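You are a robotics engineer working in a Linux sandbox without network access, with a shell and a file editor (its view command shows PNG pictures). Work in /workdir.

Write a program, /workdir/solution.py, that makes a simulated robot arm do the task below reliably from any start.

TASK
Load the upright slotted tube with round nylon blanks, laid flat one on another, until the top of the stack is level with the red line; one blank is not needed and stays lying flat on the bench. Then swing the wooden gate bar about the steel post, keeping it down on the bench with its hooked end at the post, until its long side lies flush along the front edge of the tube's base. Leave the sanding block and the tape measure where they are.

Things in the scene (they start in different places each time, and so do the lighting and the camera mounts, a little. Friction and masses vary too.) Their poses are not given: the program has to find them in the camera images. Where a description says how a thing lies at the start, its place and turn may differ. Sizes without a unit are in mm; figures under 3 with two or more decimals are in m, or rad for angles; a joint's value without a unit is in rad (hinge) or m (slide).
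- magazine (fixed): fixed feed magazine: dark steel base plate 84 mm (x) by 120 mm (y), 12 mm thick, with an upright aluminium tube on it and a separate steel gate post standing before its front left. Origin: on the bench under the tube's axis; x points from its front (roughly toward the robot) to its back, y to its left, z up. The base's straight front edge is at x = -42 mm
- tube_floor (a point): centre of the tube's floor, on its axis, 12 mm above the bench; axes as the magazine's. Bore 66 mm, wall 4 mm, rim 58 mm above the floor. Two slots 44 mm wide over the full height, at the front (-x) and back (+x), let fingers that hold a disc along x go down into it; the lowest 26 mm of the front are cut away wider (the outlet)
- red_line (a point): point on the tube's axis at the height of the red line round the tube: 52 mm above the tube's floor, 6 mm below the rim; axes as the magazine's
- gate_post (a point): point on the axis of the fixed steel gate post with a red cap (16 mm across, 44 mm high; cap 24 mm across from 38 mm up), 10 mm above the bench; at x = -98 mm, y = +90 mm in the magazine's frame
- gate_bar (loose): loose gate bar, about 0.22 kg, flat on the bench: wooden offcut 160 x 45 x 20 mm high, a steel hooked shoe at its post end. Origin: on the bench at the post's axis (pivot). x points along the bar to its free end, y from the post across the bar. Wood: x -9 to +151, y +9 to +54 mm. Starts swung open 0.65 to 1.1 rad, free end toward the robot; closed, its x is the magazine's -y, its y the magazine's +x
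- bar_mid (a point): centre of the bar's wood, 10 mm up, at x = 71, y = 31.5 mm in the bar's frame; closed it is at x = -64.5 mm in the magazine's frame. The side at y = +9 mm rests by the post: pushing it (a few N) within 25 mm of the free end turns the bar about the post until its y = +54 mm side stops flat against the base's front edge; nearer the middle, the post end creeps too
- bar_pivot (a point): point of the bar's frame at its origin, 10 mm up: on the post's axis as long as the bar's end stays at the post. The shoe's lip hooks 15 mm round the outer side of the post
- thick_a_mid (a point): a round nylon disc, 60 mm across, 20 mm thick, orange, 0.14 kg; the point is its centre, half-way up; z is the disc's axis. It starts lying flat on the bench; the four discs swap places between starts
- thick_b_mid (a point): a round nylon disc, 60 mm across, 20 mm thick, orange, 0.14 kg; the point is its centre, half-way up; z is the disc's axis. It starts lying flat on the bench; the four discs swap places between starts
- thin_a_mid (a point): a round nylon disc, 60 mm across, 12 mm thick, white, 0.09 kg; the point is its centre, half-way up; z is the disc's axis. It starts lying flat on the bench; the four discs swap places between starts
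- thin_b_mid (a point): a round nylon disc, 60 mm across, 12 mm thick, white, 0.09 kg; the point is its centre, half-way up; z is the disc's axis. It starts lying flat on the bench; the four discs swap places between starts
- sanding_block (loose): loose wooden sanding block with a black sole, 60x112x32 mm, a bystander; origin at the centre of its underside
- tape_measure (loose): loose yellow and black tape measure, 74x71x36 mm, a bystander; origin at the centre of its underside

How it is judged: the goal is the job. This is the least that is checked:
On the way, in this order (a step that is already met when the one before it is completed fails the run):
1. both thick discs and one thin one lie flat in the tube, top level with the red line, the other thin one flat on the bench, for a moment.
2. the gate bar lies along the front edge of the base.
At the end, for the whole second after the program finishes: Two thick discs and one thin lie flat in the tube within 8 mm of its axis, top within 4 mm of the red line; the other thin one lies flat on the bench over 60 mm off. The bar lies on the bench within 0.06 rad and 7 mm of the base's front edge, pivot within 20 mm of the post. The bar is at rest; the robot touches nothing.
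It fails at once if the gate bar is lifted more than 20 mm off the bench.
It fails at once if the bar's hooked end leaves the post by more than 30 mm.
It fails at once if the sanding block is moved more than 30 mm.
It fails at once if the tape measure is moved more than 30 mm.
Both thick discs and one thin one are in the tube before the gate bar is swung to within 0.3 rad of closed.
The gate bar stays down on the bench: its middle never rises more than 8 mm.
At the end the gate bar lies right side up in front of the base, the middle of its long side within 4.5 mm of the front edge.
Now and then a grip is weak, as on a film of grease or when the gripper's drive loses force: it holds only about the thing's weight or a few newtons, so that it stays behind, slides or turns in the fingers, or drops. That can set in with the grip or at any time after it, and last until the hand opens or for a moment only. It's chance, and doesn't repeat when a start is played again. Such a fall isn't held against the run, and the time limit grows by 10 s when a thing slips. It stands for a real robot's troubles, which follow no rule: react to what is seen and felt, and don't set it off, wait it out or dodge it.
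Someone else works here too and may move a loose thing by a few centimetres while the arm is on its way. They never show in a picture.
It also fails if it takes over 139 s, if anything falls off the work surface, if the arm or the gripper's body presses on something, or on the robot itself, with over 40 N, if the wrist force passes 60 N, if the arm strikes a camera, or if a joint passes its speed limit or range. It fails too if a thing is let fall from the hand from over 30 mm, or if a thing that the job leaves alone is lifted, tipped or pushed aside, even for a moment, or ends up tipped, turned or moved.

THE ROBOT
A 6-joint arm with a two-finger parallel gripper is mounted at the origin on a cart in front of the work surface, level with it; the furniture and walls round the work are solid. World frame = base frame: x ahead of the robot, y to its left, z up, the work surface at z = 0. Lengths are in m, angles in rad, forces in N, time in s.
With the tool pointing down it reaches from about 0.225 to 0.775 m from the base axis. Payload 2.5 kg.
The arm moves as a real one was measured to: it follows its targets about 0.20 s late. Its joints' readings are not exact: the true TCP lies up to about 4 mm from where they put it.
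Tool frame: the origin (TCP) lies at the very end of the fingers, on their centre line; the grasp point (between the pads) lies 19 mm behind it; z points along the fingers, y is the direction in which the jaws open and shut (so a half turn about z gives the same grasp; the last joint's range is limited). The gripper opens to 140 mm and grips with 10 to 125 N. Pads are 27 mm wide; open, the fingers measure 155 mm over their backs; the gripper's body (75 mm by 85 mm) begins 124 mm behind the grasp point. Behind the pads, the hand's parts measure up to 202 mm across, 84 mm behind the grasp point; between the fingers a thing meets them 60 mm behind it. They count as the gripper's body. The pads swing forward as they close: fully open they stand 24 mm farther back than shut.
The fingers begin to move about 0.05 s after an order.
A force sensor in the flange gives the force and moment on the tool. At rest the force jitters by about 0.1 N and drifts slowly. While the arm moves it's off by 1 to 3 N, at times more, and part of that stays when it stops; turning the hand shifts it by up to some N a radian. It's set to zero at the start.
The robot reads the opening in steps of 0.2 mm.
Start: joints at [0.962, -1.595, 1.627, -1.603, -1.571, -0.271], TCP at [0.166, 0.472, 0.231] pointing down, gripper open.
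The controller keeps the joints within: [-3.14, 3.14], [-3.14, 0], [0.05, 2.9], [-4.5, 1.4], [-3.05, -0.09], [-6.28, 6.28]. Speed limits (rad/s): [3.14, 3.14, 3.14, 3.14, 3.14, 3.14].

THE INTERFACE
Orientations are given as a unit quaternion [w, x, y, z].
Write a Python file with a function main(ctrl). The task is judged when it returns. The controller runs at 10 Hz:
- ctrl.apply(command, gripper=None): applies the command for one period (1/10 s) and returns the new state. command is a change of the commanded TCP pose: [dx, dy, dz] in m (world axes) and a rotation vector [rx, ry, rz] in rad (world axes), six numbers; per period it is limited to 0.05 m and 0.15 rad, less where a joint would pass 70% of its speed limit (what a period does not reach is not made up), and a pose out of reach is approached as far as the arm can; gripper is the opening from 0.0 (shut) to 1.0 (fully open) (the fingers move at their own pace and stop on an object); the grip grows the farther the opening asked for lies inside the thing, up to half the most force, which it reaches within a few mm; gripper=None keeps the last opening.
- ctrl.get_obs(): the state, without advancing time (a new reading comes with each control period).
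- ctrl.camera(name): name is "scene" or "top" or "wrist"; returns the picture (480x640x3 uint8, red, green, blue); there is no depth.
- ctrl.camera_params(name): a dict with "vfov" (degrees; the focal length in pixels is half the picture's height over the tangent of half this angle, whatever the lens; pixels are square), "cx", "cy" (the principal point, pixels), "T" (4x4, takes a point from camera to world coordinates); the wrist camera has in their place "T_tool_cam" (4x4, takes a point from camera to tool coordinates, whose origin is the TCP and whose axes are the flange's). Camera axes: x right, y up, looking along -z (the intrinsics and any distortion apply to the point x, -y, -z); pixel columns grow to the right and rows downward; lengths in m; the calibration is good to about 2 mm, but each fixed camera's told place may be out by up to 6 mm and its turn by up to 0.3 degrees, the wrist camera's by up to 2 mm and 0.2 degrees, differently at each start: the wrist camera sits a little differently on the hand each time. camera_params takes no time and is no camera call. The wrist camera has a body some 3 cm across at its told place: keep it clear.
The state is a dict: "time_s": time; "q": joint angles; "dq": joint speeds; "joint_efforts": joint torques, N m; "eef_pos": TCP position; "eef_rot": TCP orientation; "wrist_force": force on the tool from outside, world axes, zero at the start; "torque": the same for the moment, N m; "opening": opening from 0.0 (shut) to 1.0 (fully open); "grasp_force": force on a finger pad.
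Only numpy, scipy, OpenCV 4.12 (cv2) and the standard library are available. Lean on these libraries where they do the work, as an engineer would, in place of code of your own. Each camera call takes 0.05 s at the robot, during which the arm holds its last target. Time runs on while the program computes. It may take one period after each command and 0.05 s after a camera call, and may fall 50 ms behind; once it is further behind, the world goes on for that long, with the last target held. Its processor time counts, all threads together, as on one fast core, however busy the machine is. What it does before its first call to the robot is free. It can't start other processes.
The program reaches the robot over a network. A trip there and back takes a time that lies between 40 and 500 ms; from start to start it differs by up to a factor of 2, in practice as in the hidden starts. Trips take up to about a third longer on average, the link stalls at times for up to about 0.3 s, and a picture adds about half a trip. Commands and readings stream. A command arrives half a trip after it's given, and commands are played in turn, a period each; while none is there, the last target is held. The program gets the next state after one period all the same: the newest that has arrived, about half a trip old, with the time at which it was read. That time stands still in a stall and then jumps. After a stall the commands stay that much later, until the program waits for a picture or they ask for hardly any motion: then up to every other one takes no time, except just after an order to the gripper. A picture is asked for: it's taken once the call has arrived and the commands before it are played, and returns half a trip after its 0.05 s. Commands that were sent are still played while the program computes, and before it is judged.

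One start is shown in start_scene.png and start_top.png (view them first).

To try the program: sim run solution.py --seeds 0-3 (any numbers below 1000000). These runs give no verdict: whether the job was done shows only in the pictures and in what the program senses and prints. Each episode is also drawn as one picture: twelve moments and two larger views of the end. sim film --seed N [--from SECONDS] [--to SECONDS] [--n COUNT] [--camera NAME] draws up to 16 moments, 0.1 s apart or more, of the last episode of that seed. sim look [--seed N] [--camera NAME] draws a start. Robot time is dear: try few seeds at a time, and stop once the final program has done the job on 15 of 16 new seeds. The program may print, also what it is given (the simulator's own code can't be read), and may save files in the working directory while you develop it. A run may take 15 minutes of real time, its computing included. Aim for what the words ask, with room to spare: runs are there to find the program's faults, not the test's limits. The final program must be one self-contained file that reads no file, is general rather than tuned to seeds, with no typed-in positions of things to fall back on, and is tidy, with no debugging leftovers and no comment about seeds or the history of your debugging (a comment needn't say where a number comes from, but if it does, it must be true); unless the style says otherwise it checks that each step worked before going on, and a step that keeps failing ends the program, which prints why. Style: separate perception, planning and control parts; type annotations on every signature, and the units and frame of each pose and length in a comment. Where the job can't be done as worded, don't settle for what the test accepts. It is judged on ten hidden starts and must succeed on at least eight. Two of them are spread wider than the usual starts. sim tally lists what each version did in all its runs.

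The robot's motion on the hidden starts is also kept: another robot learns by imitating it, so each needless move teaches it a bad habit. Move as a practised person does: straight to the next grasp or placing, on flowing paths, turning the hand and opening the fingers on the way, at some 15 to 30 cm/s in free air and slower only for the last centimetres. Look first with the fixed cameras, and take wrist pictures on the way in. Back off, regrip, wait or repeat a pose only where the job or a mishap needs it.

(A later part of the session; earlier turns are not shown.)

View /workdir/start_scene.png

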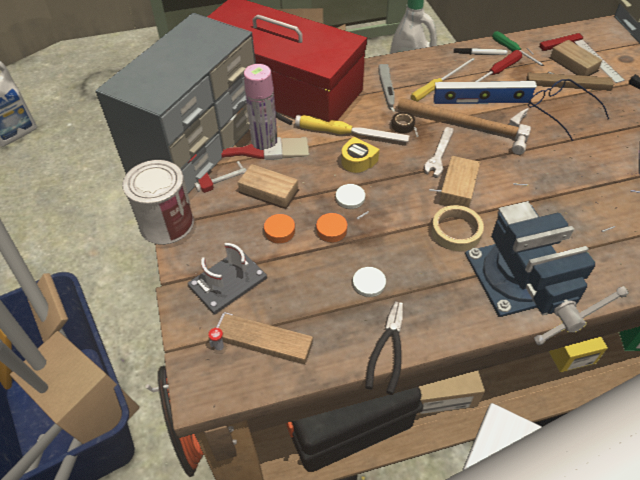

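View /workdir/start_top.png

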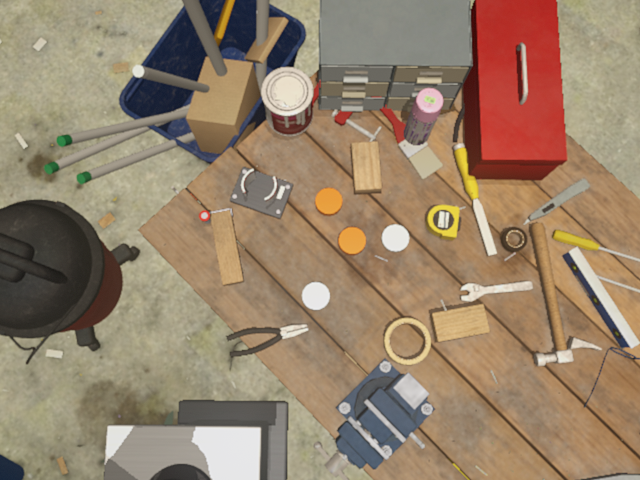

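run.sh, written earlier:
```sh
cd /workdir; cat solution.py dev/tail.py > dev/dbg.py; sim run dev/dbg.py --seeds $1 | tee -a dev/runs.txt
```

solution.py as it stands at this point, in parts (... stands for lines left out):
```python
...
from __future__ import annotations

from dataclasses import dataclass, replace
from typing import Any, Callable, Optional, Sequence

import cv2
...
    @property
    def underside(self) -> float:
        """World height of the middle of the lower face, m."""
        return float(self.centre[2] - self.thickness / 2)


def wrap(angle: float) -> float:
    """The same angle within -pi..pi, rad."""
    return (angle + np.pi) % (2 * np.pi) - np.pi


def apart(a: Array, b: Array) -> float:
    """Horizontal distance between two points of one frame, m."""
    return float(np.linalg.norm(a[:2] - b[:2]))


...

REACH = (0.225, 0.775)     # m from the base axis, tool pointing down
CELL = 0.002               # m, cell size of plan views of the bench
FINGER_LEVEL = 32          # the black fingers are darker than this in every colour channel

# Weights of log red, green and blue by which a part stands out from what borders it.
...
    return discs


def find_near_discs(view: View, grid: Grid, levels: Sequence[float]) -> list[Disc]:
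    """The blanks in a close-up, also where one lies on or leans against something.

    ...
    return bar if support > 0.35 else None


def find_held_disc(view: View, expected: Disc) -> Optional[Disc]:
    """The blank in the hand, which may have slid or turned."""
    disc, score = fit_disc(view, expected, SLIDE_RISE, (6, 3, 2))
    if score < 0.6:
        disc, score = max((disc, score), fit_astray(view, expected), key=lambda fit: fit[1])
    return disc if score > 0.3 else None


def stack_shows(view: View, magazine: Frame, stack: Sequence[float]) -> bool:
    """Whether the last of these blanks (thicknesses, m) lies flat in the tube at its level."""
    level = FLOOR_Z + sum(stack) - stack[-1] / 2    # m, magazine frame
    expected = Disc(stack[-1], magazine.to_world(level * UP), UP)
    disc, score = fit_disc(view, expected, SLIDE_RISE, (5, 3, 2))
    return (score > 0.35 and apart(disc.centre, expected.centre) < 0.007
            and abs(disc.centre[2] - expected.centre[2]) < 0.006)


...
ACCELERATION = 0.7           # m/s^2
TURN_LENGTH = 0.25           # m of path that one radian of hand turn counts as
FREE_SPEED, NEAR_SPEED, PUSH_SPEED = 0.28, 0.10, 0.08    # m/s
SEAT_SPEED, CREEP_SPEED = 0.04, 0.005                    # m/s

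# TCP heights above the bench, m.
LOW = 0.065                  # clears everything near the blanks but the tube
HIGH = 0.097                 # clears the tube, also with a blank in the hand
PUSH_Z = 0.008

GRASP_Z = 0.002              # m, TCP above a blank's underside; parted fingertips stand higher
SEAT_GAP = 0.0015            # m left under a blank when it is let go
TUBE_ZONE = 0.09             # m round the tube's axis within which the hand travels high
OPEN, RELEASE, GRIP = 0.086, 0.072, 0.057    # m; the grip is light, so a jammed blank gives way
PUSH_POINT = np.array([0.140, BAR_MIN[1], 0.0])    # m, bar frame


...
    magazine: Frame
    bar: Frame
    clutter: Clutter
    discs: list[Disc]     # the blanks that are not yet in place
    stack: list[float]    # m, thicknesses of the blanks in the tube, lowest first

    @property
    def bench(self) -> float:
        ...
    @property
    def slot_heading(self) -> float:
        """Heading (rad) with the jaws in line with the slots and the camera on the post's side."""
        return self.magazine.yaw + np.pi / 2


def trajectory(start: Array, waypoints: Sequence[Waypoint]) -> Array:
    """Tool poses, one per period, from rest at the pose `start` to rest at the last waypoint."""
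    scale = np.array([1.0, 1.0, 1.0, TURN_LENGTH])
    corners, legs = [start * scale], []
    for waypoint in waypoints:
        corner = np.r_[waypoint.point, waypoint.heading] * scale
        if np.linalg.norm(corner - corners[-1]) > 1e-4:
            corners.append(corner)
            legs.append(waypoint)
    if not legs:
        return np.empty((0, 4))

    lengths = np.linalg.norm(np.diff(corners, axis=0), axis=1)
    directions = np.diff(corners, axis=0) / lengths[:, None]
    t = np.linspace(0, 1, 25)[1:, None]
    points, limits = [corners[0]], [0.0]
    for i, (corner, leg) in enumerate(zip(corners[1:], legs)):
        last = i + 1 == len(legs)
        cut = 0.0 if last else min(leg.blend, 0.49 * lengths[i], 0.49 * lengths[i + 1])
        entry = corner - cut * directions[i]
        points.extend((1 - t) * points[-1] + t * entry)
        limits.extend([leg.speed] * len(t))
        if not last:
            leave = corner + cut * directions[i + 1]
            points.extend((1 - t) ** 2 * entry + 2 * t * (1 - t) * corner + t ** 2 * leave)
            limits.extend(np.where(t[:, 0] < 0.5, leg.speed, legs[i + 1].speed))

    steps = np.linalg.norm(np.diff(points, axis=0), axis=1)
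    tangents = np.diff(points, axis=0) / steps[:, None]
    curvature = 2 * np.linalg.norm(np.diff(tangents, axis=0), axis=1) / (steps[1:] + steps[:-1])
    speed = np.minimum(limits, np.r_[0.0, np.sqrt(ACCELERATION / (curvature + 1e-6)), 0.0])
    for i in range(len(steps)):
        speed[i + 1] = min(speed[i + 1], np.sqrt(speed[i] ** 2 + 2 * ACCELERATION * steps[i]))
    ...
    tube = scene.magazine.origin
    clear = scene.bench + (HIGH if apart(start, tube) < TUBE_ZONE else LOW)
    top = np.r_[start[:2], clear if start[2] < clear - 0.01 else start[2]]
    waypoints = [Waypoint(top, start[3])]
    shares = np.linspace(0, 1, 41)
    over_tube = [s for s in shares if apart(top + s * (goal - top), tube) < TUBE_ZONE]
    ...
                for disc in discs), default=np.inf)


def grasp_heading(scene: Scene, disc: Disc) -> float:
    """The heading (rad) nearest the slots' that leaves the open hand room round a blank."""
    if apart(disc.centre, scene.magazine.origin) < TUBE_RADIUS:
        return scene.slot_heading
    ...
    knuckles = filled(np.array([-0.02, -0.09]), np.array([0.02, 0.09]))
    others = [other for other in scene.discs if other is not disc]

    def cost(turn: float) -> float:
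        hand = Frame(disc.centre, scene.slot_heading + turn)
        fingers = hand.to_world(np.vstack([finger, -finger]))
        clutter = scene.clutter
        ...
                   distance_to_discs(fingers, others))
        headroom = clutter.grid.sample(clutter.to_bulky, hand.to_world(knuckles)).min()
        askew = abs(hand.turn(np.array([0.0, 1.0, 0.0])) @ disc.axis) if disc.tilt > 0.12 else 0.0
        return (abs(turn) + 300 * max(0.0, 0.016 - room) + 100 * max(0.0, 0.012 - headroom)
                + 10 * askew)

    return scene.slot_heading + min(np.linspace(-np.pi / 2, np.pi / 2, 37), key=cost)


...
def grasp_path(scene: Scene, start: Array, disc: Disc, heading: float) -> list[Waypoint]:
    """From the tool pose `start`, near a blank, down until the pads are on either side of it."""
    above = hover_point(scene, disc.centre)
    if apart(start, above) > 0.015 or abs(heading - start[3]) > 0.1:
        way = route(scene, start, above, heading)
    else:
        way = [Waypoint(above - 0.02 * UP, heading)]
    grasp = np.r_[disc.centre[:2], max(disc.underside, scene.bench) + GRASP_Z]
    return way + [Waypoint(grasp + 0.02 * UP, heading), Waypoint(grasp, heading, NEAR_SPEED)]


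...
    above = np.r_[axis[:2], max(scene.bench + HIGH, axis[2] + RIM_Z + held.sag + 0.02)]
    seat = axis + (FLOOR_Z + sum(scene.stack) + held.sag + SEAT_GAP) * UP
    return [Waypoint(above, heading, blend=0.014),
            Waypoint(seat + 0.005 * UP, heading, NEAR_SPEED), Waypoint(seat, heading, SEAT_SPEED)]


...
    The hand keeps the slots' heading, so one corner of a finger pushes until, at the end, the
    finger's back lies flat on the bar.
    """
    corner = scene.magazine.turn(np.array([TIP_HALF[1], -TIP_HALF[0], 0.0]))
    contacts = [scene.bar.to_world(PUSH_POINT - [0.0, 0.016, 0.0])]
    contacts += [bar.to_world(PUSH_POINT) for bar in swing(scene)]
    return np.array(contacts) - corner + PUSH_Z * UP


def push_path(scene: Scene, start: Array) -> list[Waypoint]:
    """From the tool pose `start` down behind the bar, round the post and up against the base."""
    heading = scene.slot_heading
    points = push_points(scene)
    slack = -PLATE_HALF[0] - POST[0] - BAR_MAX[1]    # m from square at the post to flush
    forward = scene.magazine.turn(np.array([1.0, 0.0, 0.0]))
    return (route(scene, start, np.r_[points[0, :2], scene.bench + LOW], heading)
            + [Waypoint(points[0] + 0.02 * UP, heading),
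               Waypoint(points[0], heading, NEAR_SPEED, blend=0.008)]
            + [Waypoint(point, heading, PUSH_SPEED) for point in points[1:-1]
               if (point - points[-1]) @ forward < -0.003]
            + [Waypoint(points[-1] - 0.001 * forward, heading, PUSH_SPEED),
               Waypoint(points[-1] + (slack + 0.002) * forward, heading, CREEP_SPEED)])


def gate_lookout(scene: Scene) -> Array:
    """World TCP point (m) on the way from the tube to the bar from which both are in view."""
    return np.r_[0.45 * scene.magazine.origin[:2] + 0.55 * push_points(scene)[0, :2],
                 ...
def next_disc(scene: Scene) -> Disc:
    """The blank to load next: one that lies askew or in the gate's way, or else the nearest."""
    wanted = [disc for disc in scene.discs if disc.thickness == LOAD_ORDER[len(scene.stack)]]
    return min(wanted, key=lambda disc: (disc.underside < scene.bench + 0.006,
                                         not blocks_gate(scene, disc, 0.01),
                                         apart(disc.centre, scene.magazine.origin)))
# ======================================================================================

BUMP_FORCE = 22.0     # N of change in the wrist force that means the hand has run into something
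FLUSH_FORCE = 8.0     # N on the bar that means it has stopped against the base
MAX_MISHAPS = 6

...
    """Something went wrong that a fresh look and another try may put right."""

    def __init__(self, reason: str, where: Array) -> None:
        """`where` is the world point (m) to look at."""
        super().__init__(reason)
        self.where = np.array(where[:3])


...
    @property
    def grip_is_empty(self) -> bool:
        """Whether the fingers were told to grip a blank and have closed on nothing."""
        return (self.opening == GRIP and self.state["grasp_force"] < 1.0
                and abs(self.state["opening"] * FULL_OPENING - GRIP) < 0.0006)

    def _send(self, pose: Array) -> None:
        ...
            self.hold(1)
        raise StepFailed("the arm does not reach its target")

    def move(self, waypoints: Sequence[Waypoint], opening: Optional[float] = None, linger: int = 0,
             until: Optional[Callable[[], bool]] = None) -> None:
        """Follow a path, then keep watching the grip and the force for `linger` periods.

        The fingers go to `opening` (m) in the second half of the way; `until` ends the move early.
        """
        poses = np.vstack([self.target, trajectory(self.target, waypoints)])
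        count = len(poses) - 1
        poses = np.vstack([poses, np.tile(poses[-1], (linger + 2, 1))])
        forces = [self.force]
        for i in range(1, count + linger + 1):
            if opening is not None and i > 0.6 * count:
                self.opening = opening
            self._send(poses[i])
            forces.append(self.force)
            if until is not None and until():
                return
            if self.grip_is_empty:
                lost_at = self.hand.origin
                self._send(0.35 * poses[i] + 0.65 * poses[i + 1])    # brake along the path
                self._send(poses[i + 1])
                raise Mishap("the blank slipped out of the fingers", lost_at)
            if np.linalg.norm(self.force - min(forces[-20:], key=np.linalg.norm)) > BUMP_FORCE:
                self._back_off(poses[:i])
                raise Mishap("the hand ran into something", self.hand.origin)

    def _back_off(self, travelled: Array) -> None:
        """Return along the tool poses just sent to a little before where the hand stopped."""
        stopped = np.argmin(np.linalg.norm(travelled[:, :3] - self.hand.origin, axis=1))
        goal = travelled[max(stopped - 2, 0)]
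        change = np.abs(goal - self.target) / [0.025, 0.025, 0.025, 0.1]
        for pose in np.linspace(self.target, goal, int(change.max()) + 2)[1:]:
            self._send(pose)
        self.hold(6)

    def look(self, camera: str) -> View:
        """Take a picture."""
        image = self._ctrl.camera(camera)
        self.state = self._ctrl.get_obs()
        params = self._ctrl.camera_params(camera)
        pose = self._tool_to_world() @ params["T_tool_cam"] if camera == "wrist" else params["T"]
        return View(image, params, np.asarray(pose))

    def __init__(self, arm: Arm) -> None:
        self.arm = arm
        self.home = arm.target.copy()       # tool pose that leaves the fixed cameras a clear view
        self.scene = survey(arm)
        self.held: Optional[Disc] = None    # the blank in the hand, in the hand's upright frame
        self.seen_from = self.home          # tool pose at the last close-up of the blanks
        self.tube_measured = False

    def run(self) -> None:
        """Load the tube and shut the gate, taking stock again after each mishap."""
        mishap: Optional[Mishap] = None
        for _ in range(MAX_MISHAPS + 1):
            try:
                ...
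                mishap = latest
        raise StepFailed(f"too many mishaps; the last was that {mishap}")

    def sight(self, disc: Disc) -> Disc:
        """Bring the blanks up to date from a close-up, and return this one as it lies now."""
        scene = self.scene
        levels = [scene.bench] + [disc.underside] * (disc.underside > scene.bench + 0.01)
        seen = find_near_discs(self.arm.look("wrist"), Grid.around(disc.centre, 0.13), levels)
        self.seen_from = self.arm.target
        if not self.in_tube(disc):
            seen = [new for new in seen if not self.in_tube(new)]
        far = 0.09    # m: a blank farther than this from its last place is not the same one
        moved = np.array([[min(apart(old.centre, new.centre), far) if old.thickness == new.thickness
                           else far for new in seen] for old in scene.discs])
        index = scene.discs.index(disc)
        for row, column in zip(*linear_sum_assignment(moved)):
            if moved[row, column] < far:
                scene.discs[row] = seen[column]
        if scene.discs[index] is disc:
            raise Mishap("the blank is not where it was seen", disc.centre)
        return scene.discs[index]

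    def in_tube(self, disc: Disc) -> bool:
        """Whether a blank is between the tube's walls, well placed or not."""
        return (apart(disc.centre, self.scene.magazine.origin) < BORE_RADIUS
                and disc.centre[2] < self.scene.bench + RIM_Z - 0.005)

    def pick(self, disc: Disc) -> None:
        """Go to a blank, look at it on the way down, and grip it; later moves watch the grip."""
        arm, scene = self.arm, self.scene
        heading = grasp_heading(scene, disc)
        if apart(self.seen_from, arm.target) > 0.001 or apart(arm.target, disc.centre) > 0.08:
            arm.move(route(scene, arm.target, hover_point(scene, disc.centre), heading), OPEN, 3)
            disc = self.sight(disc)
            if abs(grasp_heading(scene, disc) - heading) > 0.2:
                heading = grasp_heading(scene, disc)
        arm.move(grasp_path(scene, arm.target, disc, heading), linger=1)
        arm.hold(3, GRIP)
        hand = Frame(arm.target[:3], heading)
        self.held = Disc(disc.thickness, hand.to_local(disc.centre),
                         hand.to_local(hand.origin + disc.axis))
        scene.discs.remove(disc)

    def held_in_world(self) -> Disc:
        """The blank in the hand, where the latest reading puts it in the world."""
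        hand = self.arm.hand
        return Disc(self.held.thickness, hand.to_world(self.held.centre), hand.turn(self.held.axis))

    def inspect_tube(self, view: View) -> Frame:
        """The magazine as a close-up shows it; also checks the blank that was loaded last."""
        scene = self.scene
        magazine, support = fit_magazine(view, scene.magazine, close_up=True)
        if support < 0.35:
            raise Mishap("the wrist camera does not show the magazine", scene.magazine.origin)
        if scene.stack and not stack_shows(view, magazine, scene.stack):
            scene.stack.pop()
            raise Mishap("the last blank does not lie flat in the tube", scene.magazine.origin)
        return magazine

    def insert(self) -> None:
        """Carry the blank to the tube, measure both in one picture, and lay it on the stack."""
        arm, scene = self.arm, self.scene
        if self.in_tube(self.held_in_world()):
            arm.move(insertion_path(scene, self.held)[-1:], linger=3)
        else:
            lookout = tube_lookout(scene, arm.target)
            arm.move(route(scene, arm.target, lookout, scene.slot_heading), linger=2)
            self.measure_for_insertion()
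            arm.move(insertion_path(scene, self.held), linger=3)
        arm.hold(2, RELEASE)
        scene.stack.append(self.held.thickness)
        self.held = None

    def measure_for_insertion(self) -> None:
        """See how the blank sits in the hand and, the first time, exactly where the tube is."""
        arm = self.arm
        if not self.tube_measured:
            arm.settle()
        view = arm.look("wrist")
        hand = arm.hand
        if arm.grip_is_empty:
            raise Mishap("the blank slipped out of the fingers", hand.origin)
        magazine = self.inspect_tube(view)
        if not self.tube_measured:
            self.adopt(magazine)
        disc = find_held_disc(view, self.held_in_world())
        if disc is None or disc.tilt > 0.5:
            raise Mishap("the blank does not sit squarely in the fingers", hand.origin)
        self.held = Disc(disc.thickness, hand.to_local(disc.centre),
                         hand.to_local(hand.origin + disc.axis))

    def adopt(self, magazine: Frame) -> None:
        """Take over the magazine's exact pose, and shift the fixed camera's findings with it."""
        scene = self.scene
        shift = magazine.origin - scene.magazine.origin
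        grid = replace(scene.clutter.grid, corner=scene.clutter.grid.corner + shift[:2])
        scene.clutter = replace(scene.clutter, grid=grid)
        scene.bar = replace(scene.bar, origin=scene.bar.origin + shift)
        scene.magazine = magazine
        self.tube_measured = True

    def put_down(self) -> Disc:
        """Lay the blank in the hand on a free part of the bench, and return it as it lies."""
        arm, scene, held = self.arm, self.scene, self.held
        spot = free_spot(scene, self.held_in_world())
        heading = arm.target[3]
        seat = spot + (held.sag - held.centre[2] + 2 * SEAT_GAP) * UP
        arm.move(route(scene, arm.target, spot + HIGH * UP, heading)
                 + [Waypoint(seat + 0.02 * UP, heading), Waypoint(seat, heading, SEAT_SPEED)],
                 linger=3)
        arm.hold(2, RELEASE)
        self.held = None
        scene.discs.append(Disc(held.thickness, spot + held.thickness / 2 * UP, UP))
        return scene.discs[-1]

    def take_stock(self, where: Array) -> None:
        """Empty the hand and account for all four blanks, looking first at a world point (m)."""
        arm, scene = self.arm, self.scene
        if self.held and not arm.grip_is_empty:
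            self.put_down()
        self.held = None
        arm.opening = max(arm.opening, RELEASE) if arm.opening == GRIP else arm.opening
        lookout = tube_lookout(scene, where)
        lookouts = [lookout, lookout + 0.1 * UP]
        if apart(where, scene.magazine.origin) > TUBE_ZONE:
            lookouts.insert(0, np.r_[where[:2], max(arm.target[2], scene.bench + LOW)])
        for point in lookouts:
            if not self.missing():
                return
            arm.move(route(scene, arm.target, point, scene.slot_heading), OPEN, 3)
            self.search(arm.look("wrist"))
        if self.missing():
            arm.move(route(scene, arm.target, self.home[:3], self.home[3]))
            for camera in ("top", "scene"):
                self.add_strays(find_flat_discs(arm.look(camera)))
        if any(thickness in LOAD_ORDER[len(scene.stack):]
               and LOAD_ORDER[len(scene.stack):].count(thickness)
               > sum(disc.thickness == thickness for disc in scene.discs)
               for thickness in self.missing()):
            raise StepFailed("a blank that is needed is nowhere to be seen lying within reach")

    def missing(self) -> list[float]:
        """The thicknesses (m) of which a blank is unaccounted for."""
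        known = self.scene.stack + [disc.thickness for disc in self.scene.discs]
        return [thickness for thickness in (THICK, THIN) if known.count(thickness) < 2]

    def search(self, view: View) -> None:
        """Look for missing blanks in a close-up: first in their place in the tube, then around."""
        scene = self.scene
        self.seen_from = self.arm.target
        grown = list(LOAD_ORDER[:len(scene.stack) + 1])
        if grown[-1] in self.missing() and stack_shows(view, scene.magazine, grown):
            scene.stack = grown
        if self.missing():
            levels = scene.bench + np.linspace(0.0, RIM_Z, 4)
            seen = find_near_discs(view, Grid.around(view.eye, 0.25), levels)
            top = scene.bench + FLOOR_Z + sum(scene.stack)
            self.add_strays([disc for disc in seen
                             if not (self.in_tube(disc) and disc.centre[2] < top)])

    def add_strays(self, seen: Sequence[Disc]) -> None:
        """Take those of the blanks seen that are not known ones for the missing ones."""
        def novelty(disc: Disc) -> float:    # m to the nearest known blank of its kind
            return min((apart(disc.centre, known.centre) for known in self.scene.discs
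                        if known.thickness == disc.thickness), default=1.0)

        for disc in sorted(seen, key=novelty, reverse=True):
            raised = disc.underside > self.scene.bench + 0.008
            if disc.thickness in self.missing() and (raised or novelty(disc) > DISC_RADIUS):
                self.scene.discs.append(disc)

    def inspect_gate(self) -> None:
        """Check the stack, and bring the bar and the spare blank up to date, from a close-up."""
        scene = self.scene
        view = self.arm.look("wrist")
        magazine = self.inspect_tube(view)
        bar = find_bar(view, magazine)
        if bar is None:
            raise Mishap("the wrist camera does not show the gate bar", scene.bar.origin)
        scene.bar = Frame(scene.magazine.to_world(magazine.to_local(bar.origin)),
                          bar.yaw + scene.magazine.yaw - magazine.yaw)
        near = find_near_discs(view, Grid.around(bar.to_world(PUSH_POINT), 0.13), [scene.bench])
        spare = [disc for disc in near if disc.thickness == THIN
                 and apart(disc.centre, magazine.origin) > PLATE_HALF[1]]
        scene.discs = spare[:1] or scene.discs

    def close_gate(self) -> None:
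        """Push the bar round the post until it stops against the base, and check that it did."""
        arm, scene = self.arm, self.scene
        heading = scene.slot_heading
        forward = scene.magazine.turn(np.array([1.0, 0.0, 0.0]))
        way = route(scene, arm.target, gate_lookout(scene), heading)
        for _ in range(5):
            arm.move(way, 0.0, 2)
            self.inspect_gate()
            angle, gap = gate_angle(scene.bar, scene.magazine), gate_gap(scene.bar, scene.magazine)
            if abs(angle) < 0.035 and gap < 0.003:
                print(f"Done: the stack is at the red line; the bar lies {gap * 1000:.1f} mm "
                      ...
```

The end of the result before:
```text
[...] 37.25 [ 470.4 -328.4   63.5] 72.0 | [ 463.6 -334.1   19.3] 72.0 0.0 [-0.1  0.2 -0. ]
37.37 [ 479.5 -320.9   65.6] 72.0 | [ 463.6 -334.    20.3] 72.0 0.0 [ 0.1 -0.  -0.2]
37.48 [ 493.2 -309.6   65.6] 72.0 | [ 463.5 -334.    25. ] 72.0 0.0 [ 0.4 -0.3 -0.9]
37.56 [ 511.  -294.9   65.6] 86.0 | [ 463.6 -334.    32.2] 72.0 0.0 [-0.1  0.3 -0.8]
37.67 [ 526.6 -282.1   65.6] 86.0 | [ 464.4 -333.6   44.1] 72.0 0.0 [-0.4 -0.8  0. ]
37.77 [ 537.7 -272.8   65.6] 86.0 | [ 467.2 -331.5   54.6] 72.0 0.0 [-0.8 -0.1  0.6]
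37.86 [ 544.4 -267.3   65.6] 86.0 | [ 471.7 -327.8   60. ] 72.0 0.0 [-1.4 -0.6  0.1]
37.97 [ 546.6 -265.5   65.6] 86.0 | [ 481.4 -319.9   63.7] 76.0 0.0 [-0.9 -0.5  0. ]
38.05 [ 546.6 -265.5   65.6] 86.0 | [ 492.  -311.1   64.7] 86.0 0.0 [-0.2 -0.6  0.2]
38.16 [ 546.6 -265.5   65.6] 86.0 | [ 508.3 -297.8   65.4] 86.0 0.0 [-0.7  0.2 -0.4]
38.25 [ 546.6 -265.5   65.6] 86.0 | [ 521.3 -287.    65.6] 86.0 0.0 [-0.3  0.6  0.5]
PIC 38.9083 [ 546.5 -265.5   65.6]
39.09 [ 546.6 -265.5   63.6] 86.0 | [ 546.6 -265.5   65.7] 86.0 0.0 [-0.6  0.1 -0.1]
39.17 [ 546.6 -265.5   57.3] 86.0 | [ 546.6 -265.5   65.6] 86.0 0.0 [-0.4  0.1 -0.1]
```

```bash
cd /workdir; python3 - <<'E'
s=open('solution.py').read()
def between(a,b,new):
    global s
    i=s.index(a); j=s.index(b,i); s=s[:i]+new+s[j:]
def rep(a,b):
    global s
    assert a in s,a
    s=s.replace(a,b)
rep("FINGER_LEVEL = 32 ","FINGER_LEVEL = 40 ")
between("def find_held_disc","def stack_shows",'''def find_held_disc(view: View, expected: Disc) -> Optional[Disc]:
    """The blank in the hand, which may have slid or turned.

    Its apparent size gives its height only to a few mm, so a smaller change is not believed.
    """
    disc, score = fit_disc(view, expected, SLIDE_RISE, (6, 3, 2))
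    if score < 0.7:
        disc, score = max((disc, score), fit_astray(view, expected), key=lambda fit: fit[1])
    elif abs(disc.centre[2] - expected.centre[2]) < 0.005:
        disc, score = fit_disc(view, expected, SLIDE, (6, 3, 2))
    return disc if score > 0.3 else None


''')
rep("apart(disc.centre, expected.centre) < 0.007\n            and abs(disc.centre[2] - expected.centre[2]) < 0.006","apart(disc.centre, expected.centre) < 0.007\n            and abs(disc.centre[2] - expected.centre[2]) < 0.010")
rep("PUSH_Z = 0.008\n\nGRASP_Z = 0.002              # m, TCP above a blank's underside; parted fingertips stand higher\n",
    "PUSH_Z = 0.007\n\nGRASP_DEPTH = 0.015          # m, most the TCP goes below a blank's top; parted tips stand higher\n")
rep("0.086, 0.072, 0.057 ","0.086, 0.072, 0.058 ")
rep("SEAT_SPEED, CREEP_SPEED = 0.04, 0.005 ","SEAT_SPEED, CREEP_SPEED = 0.04, 0.008 ")
rep('''    discs: list[Disc]     # the blanks that are not yet in place
    stack: list[float]    # m, thicknesses of the blanks in the tube, lowest first
''','''    discs: list[Disc]          # the blanks that are not in their place in the tube
    stack: list[float]         # m, thicknesses of those that are, lowest first
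    jaw_offset: float = 0.0    # m, hand's y: where the wrist camera sees the middle of the jaws
''')
rep('''        return self.magazine.yaw + np.pi / 2
''','''        return self.magazine.yaw + np.pi / 2

    @property
    def inward(self) -> Array:
        """World direction from the magazine's front to its back."""
        return self.magazine.turn(np.array([1.0, 0.0, 0.0]))

    @property
    def missing(self) -> list[float]:
        """The thicknesses (m) of which a blank is unaccounted for."""
        known = self.stack + [disc.thickness for disc in self.discs]
        return [thickness for thickness in (THICK, THIN) if known.count(thickness) < 2]

    def in_tube(self, disc: Disc) -> bool:
        """Whether a blank is between the tube's walls, well placed or not."""
        return (apart(disc.centre, self.magazine.origin) < BORE_RADIUS
                and disc.centre[2] < self.bench + RIM_Z)

    def update_discs(self, seen: Sequence[Disc]) -> None:
        """Match the blanks seen to the known ones; those left over stand in for missing ones."""
        top = self.bench + FLOOR_Z + sum(self.stack)    # m, world
        seen = [disc for disc in seen if not (self.in_tube(disc) and disc.centre[2] < top + 0.003)]
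        far = 0.09    # m: a blank farther than this from a known one is not the same one
        moved = np.full((len(self.discs), len(seen)), far)
        for (row, old), (column, new) in product(enumerate(self.discs), enumerate(seen)):
            if old.thickness == new.thickness:
                moved[row, column] = min(far, np.linalg.norm(new.centre - old.centre))
        for row, column in zip(*linear_sum_assignment(moved)):
            if moved[row, column] < far:
                self.discs[row] = seen[column]
        for disc in seen:
            if disc not in self.discs and disc.thickness in self.missing:
                self.discs.append(disc)
''')
rep("from typing","from itertools import product\nfrom typing")
rep("Waypoint(top, start[3])]","Waypoint(top, start[3], blend=0.03)]")
rep('''    grasp = np.r_[disc.centre[:2], max(disc.underside, scene.bench) + GRASP_Z]
''','''    grasp = disc.centre + (disc.thickness / 2 - min(GRASP_DEPTH, disc.thickness)) * UP
''')
rep("seat + 0.005 * UP, heading, NEAR","seat + 0.012 * UP, heading, NEAR")
rep("np.array([TIP_HALF[1], -TIP_HALF[0], 0.0])","np.array([TIP_HALF[1] - scene.jaw_offset, -TIP_HALF[0], 0.0])")
between("def push_path","def gate_lookout",'''def push_path(scene: Scene, start: Array) -> list[Waypoint]:
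    """From the tool pose `start` down behind the bar, round the post and up against the base."""
    heading = scene.slot_heading
    behind, *arc, square = push_points(scene)
    slack = -PLATE_HALF[0] - POST[0] - BAR_MAX[1]    # m from square at the post to flush
    return (route(scene, start, np.r_[behind[:2], scene.bench + LOW], heading)
            + [Waypoint(behind + 0.02 * UP, heading),
               Waypoint(behind, heading, NEAR_SPEED, blend=0.008)]
            + [Waypoint(point, heading, PUSH_SPEED) for point in arc
               if (square - point) @ scene.inward > 0.003]
            + [Waypoint(square - 0.001 * scene.inward, heading, PUSH_SPEED),
               Waypoint(square + (slack + PRESS_STEP) * scene.inward, heading, CREEP_SPEED)])


''')
rep("PUSH_POINT =","PRESS_STEP = 0.0006          # m by which the bar is pressed on at a time, worth a few N\nPUSH_POINT =")
rep('''    return min(wanted, key''','''    if not wanted:
        raise StepFailed("the blank that is needed next is nowhere to be seen lying within reach")
    return min(wanted, key''')
rep("FLUSH_FORCE = 8.0 ","FLUSH_FORCE = 5.0 ")
rep('''        """`where` is the world point (m) to look at."""''','''        """`where` is the tool pose at which it happened."""''')
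rep("np.array(where[:3])","np.array(where)")
rep('''self.state["grasp_force"] < 1.0
                and abs(self.state["opening"] * FULL_OPENING - GRIP) < 0.0006)''','''self.state["grasp_force"] < 0.5
                and self.state["opening"] * FULL_OPENING < GRIP + 0.0004)''')
between("    def move(self","    def look(self",'''    def move(self, waypoints: Sequence[Waypoint], opening: Optional[float] = None, linger: int = 0,
             until: Optional[Callable[[], bool]] = None) -> None:
        """Follow a path and stay at its end for `linger` periods, watching the grip and the force.

        The fingers go to `opening` (m) in the later part of the way; `until` ends the move early.
        """
        poses = np.vstack([self.target, trajectory(self.target, waypoints)])
        count = len(poses) - 1
        poses = np.vstack([poses, np.tile(poses[-1], (linger + 1, 1))])
        for i in range(1, count + linger + 1):
            if opening is not None and i > 0.6 * count:
                self.opening = opening
            self._send(poses[i])
            if until is not None and until():
                return
            here = np.r_[self.hand.origin, poses[i, 3] + wrap(self.hand.yaw - poses[i, 3])]
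            if self.grip_is_empty:
                self.opening = RELEASE    # so that the fingertips cannot come down on the blank
                self._send(0.35 * poses[i] + 0.65 * poses[i + 1])    # brake along the path
                self._send(poses[i + 1])
                raise Mishap("the blank slipped out of the fingers", here)
            if self._is_blocked():
                self._give_way(here)
                raise Mishap("the hand ran into something", here)

    def _is_blocked(self) -> bool:
        """Whether a large force keeps the hand from its target."""
        ahead = self.target[:3] - self.hand.origin
        size = np.linalg.norm(self.force)
        return bool(size > BUMP_FORCE and self.force @ ahead < -0.3 * size * np.linalg.norm(ahead))

    def _give_way(self, stopped: Array) -> None:
        """Take the target back to just clear of the tool pose at which the hand was stopped."""
        goal = stopped + np.r_[0.008 * self.force / np.linalg.norm(self.force), 0.0]
        change = np.abs(goal - self.target) / [0.025, 0.025, 0.04, 0.1]
        for pose in np.linspace(self.target, goal, int(np.linalg.norm(change)) + 2)[1:]:
            self._send(pose)
        self.hold(8)

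''')
between("    def sight(self","def main(",'''    def sight(self, disc: Disc) -> Disc:
        """Bring the blanks up to date from a close-up, and return this one as it lies now."""
        arm, scene = self.arm, self.scene
        levels = [scene.bench]
        if disc.underside > scene.bench + 0.01:
            levels.append(disc.underside)
        index = scene.discs.index(disc)
        view = arm.look("wrist")
        scene.update_discs(find_near_discs(view, Grid.around(disc.centre, 0.13), levels))
        self.seen_from = arm.target
        if scene.discs[index] is disc:
            scene.discs.remove(disc)
            raise Mishap("the blank is not where it was seen", arm.target)
        return scene.discs[index]

    def pick(self, disc: Disc) -> None:
        """Go to a blank, look at it on the way down, and grip it; later moves watch the grip."""
        arm, scene = self.arm, self.scene
        if apart(self.seen_from, arm.target) > 0.001 or apart(arm.target, disc.centre) > 0.06:
            way = route(scene, arm.target, hover_point(scene, disc.centre),
                        grasp_heading(scene, disc, scene.slot_heading))
            arm.move(way, OPEN, linger=3)
            disc = self.sight(disc)
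        heading = grasp_heading(scene, disc, arm.target[3])
        arm.move(grasp_path(scene, arm.target, disc, heading), linger=2)
        arm.hold(2, GRIP)
        self.held = disc.within(Frame(arm.target[:3], heading))
        scene.discs.remove(disc)

    def inspect_tube(self, view: View) -> Frame:
        """The magazine as a close-up shows it; also checks the blank that was loaded last."""
        scene = self.scene
        magazine, support = fit_magazine(view, scene.magazine, close_up=True)
        if support < 0.3:
            raise Mishap("the wrist camera does not show the magazine", self.arm.target)
        if scene.stack and not stack_shows(view, magazine, scene.stack):
            scene.stack.pop()
            raise Mishap("the last blank does not lie flat in the tube",
                         np.r_[magazine.origin, scene.slot_heading])
        return magazine

    def insert(self) -> None:
        """Carry the blank to the tube, measure both in one picture, and lay it on the stack."""
        arm, scene = self.arm, self.scene
        if scene.in_tube(self.held.out_of(Frame(arm.target[:3], arm.target[3]))):
            arm.move(insertion_path(scene, self.held)[-1:], linger=2)
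        else:
            lookout = tube_lookout(scene, arm.target)
            arm.move(route(scene, arm.target, lookout, scene.slot_heading), linger=1)
            self.measure_for_insertion()
            arm.move(insertion_path(scene, self.held), linger=2)
        arm.hold(1, RELEASE)
        scene.stack.append(self.held.thickness)
        self.held = None

    def measure_for_insertion(self) -> None:
        """See how the blank sits in the hand and, the first time, exactly where the tube is."""
        arm = self.arm
        if not self.tube_measured:
            arm.settle()
        view = arm.look("wrist")
        magazine = self.inspect_tube(view)
        if not self.tube_measured:
            self.adopt(magazine)
        if arm.grip_is_empty:
            raise Mishap("the blank slipped out of the fingers", arm.target)
        disc = find_held_disc(view, self.held.out_of(arm.hand))
        if disc is None or disc.tilt > 0.5:
            raise Mishap("the blank does not sit squarely in the fingers", arm.target)
        self.held = disc.within(arm.hand)
        self.scene.jaw_offset = float(self.held.centre[1])

    def adopt(self, magazine: Frame) -> None:
        """Take over the magazine's exact pose, and correct the earlier findings to match."""
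        scene = self.scene
        shift = magazine.origin - scene.magazine.origin    # m, world
        grid = replace(scene.clutter.grid, corner=scene.clutter.grid.corner + shift[:2])
        scene.clutter = replace(scene.clutter, grid=grid)
        scene.bar = replace(scene.bar, origin=scene.bar.origin + shift)
        scene.discs = [replace(disc, centre=disc.centre
                               + (shift if disc in self.surveyed else shift[2] * UP))
                       for disc in scene.discs]
        self.held = replace(self.held, centre=self.held.centre + shift[2] * UP)
        scene.magazine = magazine
        self.tube_measured = True

    def put_down(self) -> None:
        """Lay the blank in the hand on a free part of the bench."""
        arm, scene, held = self.arm, self.scene, self.held
        heading = arm.target[3]
        spot = free_spot(scene, held.out_of(Frame(arm.target[:3], heading)))
        seat = spot + (held.sag - held.centre[2] + 2 * SEAT_GAP) * UP
        arm.move(route(scene, arm.target, spot + HIGH * UP, heading)
                 + [Waypoint(seat + 0.02 * UP, heading), Waypoint(seat, heading, SEAT_SPEED)],
                 linger=2)
        arm.hold(1, RELEASE)
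        self.held = None
        scene.discs.append(Disc(held.thickness, spot + held.thickness / 2 * UP, UP))

    def take_stock(self, where: Array) -> None:
        """Empty the hand and account for all four blanks, looking first from near a tool pose."""
        arm, scene = self.arm, self.scene
        if arm.grip_is_empty:
            arm.opening = RELEASE
        elif arm.opening == GRIP:
            self.put_down()
        self.held = None
        beside_tube = tube_lookout(scene, where)
        lookouts = [(beside_tube, scene.slot_heading)]
        if apart(where, scene.magazine.origin) > TUBE_ZONE and apart(where, beside_tube) > 0.01:
            lookouts.insert(0, (np.r_[where[:2], max(where[2], scene.bench + LOW)], where[3]))
        wide = Frame(lookouts[0][0], scene.slot_heading).to_world(np.array([-0.08, 0.0, 0.12]))
        lookouts.insert(1, (wide, scene.slot_heading))
        for point, heading in lookouts:
            if scene.missing:
                arm.move(route(scene, arm.target, point, heading), OPEN, linger=3)
                self.search(arm.look("wrist"))
        if scene.missing:
            arm.move(route(scene, arm.target, self.home[:3], self.home[3]))
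            for camera in ("top", "scene"):
                scene.update_discs(find_flat_discs(arm.look(camera)))

    def search(self, view: View) -> None:
        """Look for missing blanks in a close-up: first in their place in the tube, then around."""
        scene = self.scene
        self.seen_from = self.arm.target
        grown = list(LOAD_ORDER[:len(scene.stack) + 1])
        if grown[-1] in scene.missing and stack_shows(view, scene.magazine, grown):
            scene.stack = grown
        for count in (1, 4):
            if scene.missing:
                levels = scene.bench + np.linspace(0.0, RIM_Z, count)
                scene.update_discs(find_near_discs(view, Grid.around(self.seen_from, 0.25), levels))

    def inspect_gate(self) -> None:
        """Check the stack, and bring the bar and the spare blank up to date, from a close-up."""
        scene = self.scene
        view = self.arm.look("wrist")
        magazine = self.inspect_tube(view)
        bar = find_bar(view, magazine)
        if bar is None:
            raise Mishap("the wrist camera does not show the gate bar", self.arm.target)
        scene.bar = Frame(scene.magazine.to_world(magazine.to_local(bar.origin)),
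                          bar.yaw + scene.magazine.yaw - magazine.yaw)
        around_end = Grid.around(bar.to_world(PUSH_POINT), 0.15)
        scene.update_discs(find_near_discs(view, around_end, [scene.bench]))

    def close_gate(self) -> None:
        """Push the bar round the post until it stops against the base, and check that it did."""
        arm, scene = self.arm, self.scene
        heading = scene.slot_heading
        arm.move(route(scene, arm.target, gate_lookout(scene), heading), 0.0, linger=1)
        for tries_left in (3, 2, 1, 0):
            self.inspect_gate()
            angle, gap = gate_angle(scene.bar, scene.magazine), gate_gap(scene.bar, scene.magazine)
            if abs(angle) < 0.03 and gap < 0.0025:
                print(f"Done: the stack is at the red line; the bar lies {gap * 1000:.1f} mm "
                      f"and {angle:.3f} rad from the base's edge.")
                return
            if not tries_left:
                raise StepFailed("the gate bar does not come to lie flush with the base")
            if scene.discs and blocks_gate(scene, scene.discs[0], 0.003):
                self.pick(scene.discs[0])
                self.put_down()
                arm.move(route(scene, arm.target, gate_lookout(scene), heading), 0.0, linger=1)
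            else:
                self.push_bar()

    def push_bar(self) -> None:
        """Swing the bar until the force shows that it has stopped, then lift the hand clear."""
        arm, scene = self.arm, self.scene
        way = push_path(scene, arm.target)
        end, heading = way[-1].point, way[-1].heading
        sliding = [-arm.force @ scene.inward]    # N, readings from before the bar meets the base

        def stopped() -> bool:
            resistance = -arm.force @ scene.inward
            if np.linalg.norm(end - arm.hand.origin) > 0.006:
                sliding.append(resistance)
                return False
            return bool(resistance - np.median(sliding[-5:]) > FLUSH_FORCE)

        for _ in range(6):
            arm.move(way, linger=8, until=stopped)
            if stopped():
                break
            way = [Waypoint(arm.target[:3] + PRESS_STEP * scene.inward, heading, CREEP_SPEED)]
        back = arm.target[:3] - 0.012 * scene.inward
        arm.move([Waypoint(back + 0.004 * UP, heading, NEAR_SPEED),
                  Waypoint(np.r_[back[:2], scene.bench + HIGH], heading)], linger=2)


''')
rep('''        return float(self.centre[2] - self.thickness / 2)
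''','''        return float(self.centre[2] - self.thickness / 2)

    def within(self, frame: Frame) -> Disc:
        """The same blank taken from the world into an upright frame."""
        axis = frame.to_local(frame.origin + self.axis)
        return Disc(self.thickness, frame.to_local(self.centre), axis)

    def out_of(self, frame: Frame) -> Disc:
        """The same blank taken from an upright frame back into the world."""
        return Disc(self.thickness, frame.to_world(self.centre), frame.turn(self.axis))
''')
between("        self.home = arm","    def run(",'''        self.scene = survey(arm)
        self.surveyed = list(self.scene.discs)    # the blanks as the fixed camera saw them
        self.home = arm.target                    # tool pose that keeps out of the cameras' way
        self.held: Optional[Disc] = None          # the blank in the hand, in the hand's frame
        self.seen_from = self.home                # tool pose at the last close-up of the blanks
        self.tube_measured = False

''')
rep('''def grasp_heading(scene: Scene, disc: Disc) -> float:
    """The heading (rad) nearest the slots' that leaves the open hand room round a blank."""''','''def grasp_heading(scene: Scene, disc: Disc, preferred: float) -> float:
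    """The heading nearest the preferred one (rad) that leaves the open hand room round a blank."""''')
rep('''    def cost(turn: float) -> float:
        hand = Frame(disc.centre, scene.slot_heading + turn)''','''    def cost(heading: float) -> float:
        hand = Frame(disc.centre, heading)''')
rep('''        return (abs(turn) + 300 * max(0.0, 0.016 - room) + 100 * max(0.0, 0.012 - headroom)
                + 10 * askew)

    return scene.slot_heading + min(np.linspace(-np.pi / 2, np.pi / 2, 37), key=cost)''','''        turning = 0.0 if heading == preferred else 1.0 + abs(heading - preferred)
        return (turning + 300 * max(0.0, 0.016 - room) + 150 * max(0.0, 0.015 - headroom)
                + 20 * askew)

    return min([preferred, *(scene.slot_heading + np.linspace(-np.pi / 2, np.pi / 2, 37))], key=cost)''')
rep("or abs(heading - start[3]) > 0.1:","or abs(heading - start[3]) > 0.05:")
open('solution.py','w').write(s)
E
cat >> dev/tail.py <<'E'
_spy('find_near_discs', lambda r,v,g,l: [(d.thickness,(d.centre*1000).round(1),round(d.tilt,2)) for d in r])
E
bash dev/run.sh 2-5
```

```text
seed 2: stopped at 10.42 s: the program stopped with an error, or used up its computing time (10.42 s, 0.55 s of it while the program computed)
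  peaks (forces smoothed over 0.04 s; joint_speed as a share of its limit): {'wrist_N': 4.05, 'joint_speed': 0.29}; upsets: ['thick_a was moved 19 mm at 4.6 s']
  printed:
    Traceback (most recent call last):
      File "/workdir/dev/dbg.py", line 1198, in main
        try: _main(r)
             ~~~~~^^^
      File "/workdir/dev/dbg.py", line 1172, in main
        Job(Arm(ctrl)).run()
        ~~~~~~~~~~~~~~~~~~^^
      File "/workdir/dev/dbg.py", line 969, in run
        self.insert()
        ~~~~~~~~~~~^^
      File "/workdir/dev/dbg.py", line 1026, in insert
        self.measure_for_insertion()
        ~~~~~~~~~~~~~~~~~~~~~~~~~~^^
      File "/workdir/dev/dbg.py", line 1043, in measure_for_insertion
        disc = find_held_disc(view, self.held.out_of(arm.hand))
      File "/workdir/dev/dbg.py", line 1183, in g
        r = f(*a, **k); print('  ', name, fmt(r, *a)); return r
                                          ~~~^^^^^^^
    TypeError: <lambda>() missing 1 required positional argument: 'j'
       fit_magazine (array([ 0.6569, -0.1491,  0.    ]), -0.346, 0.94)
       find_bar (1.072, array([2.4221, 1.3701, 0.    ]))
       find_near_discs [(0.02, array([ 617.2, -339.8,   10. ]), 0.0), (0.02, array([ 485.6, -346.4,   10. ]), 0.0), (0.012, array([ 559.4, -435. ,    6. ]), 0.0)]
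       fit_magazine (array([ 0.6541, -0.1527,  0.0025]), -0.342, 0.71)
    rec 62145
seed 3: stopped at 9.64 s: the program stopped with an error, or used up its computing time (9.64 s, 0.42 s of it while the program computed)
  peaks (forces smoothed over 0.04 s; joint_speed as a share of its limit): {'wrist_N': 3.84, 'joint_speed': 0.3}; upsets: ['thick_a was moved 25 mm at 3.7 s']
  printed:
    Traceback (most recent call last):
      File "/workdir/dev/dbg.py", line 1198, in main
        try: _main(r)
             ~~~~~^^^
      File "/workdir/dev/dbg.py", line 1172, in main
        Job(Arm(ctrl)).run()
        ~~~~~~~~~~~~~~~~~~^^
      File "/workdir/dev/dbg.py", line 969, in run
        self.insert()
        ~~~~~~~~~~~^^
      File "/workdir/dev/dbg.py", line 1026, in insert
        self.measure_for_insertion()
        ~~~~~~~~~~~~~~~~~~~~~~~~~~^^
      File "/workdir/dev/dbg.py", line 1043, in measure_for_insertion
        disc = find_held_disc(view, self.held.out_of(arm.hand))
      File "/workdir/dev/dbg.py", line 1183, in g
        r = f(*a, **k); print('  ', name, fmt(r, *a)); return r
                                          ~~~^^^^^^^
    TypeError: <lambda>() missing 1 required positional argument: 'j'
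       fit_magazine (array([ 0.6095, -0.1518, -0.    ]), -0.144, 0.89)
       find_bar (1.028, array([3.4029, 0.7553, 0.    ]))
       find_near_discs [(0.02, array([ 454.4, -355.2,   10. ]), 0.0), (0.012, array([ 567.6, -363.3,    6. ]), 0.0)]
       fit_magazine (array([ 0.6124, -0.1474,  0.0021]), -0.143, 0.66)
    rec 12455
seed 4: stopped at 12.99 s: the program stopped with an error, or used up its computing time (12.99 s, 0.75 s of it while the program computed)
  peaks (forces smoothed over 0.04 s; joint_speed as a share of its limit): {'wrist_N': 6.09, 'joint_speed': 0.25}
  printed:
    Traceback (most recent call last):
      File "/workdir/dev/dbg.py", line 1198, in main
        try: _main(r)
             ~~~~~^^^
      File "/workdir/dev/dbg.py", line 1172, in main
        Job(Arm(ctrl)).run()
        ~~~~~~~~~~~~~~~~~~^^
      File "/workdir/dev/dbg.py", line 969, in run
        self.insert()
        ~~~~~~~~~~~^^
      File "/workdir/dev/dbg.py", line 1026, in insert
        self.measure_for_insertion()
        ~~~~~~~~~~~~~~~~~~~~~~~~~~^^
      File "/workdir/dev/dbg.py", line 1043, in measure_for_insertion
        disc = find_held_disc(view, self.held.out_of(arm.hand))
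      File "/workdir/dev/dbg.py", line 1183, in g
        r = f(*a, **k); print('  ', name, fmt(r, *a)); return r
                                          ~~~^^^^^^^
    TypeError: <lambda>() missing 1 required positional argument: 'j'
       fit_magazine (array([ 0.6192, -0.14  , -0.    ]), -0.354, 0.92)
       find_bar (1.024, array([4.4612, 1.2583, 0.    ]))
       find_near_discs [(0.02, array([ 485.3, -204. ,   10. ]), 0.0), (0.012, array([ 479.7, -323.5,    6. ]), 0.0)]
    7.5 s: the blank slipped out of the fingers
       find_near_discs [(0.02, array([ 485.1, -202.4,   10. ]), 0.0), (0.012, array([ 478. , -321.6,    6. ]), 0.0)]
       fit_magazine (array([ 0.6287, -0.1393,  0.0006]), -0.342, 0.74)
    rec 80296
seed 5: stopped at 10.37 s: the program stopped with an error, or used up its computing time (10.37 s, 0.78 s of it while the program computed)
  peaks (forces smoothed over 0.04 s; joint_speed as a share of its limit): {'wrist_N': 4.8, 'joint_speed': 0.28}
  printed:
    Traceback (most recent call last):
      File "/workdir/dev/dbg.py", line 1198, in main
        try: _main(r)
             ~~~~~^^^
      File "/workdir/dev/dbg.py", line 1172, in main
        Job(Arm(ctrl)).run()
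        ~~~~~~~~~~~~~~~~~~^^
      File "/workdir/dev/dbg.py", line 969, in run
        self.insert()
        ~~~~~~~~~~~^^
      File "/workdir/dev/dbg.py", line 1026, in insert
        self.measure_for_insertion()
        ~~~~~~~~~~~~~~~~~~~~~~~~~~^^
      File "/workdir/dev/dbg.py", line 1043, in measure_for_insertion
        disc = find_held_disc(view, self.held.out_of(arm.hand))
      File "/workdir/dev/dbg.py", line 1183, in g
        r = f(*a, **k); print('  ', name, fmt(r, *a)); return r
                                          ~~~^^^^^^^
    TypeError: <lambda>() missing 1 required positional argument: 'j'
       fit_magazine (array([ 0.671 , -0.2228, -0.    ]), -0.269, 0.86)
       find_bar (1.075, array([-0.6713,  0.0827,  0.    ]))
       find_near_discs [(0.02, array([ 532.9, -420.2,   10. ]), 0.0), (0.02, array([ 398.6, -355.1,   10. ]), 0.0), (0.012, array([ 622. , -335.3,    6. ]), 0.0)]
       fit_magazine (array([ 0.6767, -0.2209,  0.0017]), -0.262, 0.77)
    rec 99419
seed 2 drawn, picture: /workdir/pics/film_9_2.png
seed 3 drawn, picture: /workdir/pics/film_9_3.png
seed 4 drawn, picture: /workdir/pics/film_9_4.png
seed 5 drawn, picture: /workdir/pics/film_9_5.png
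4 run
```

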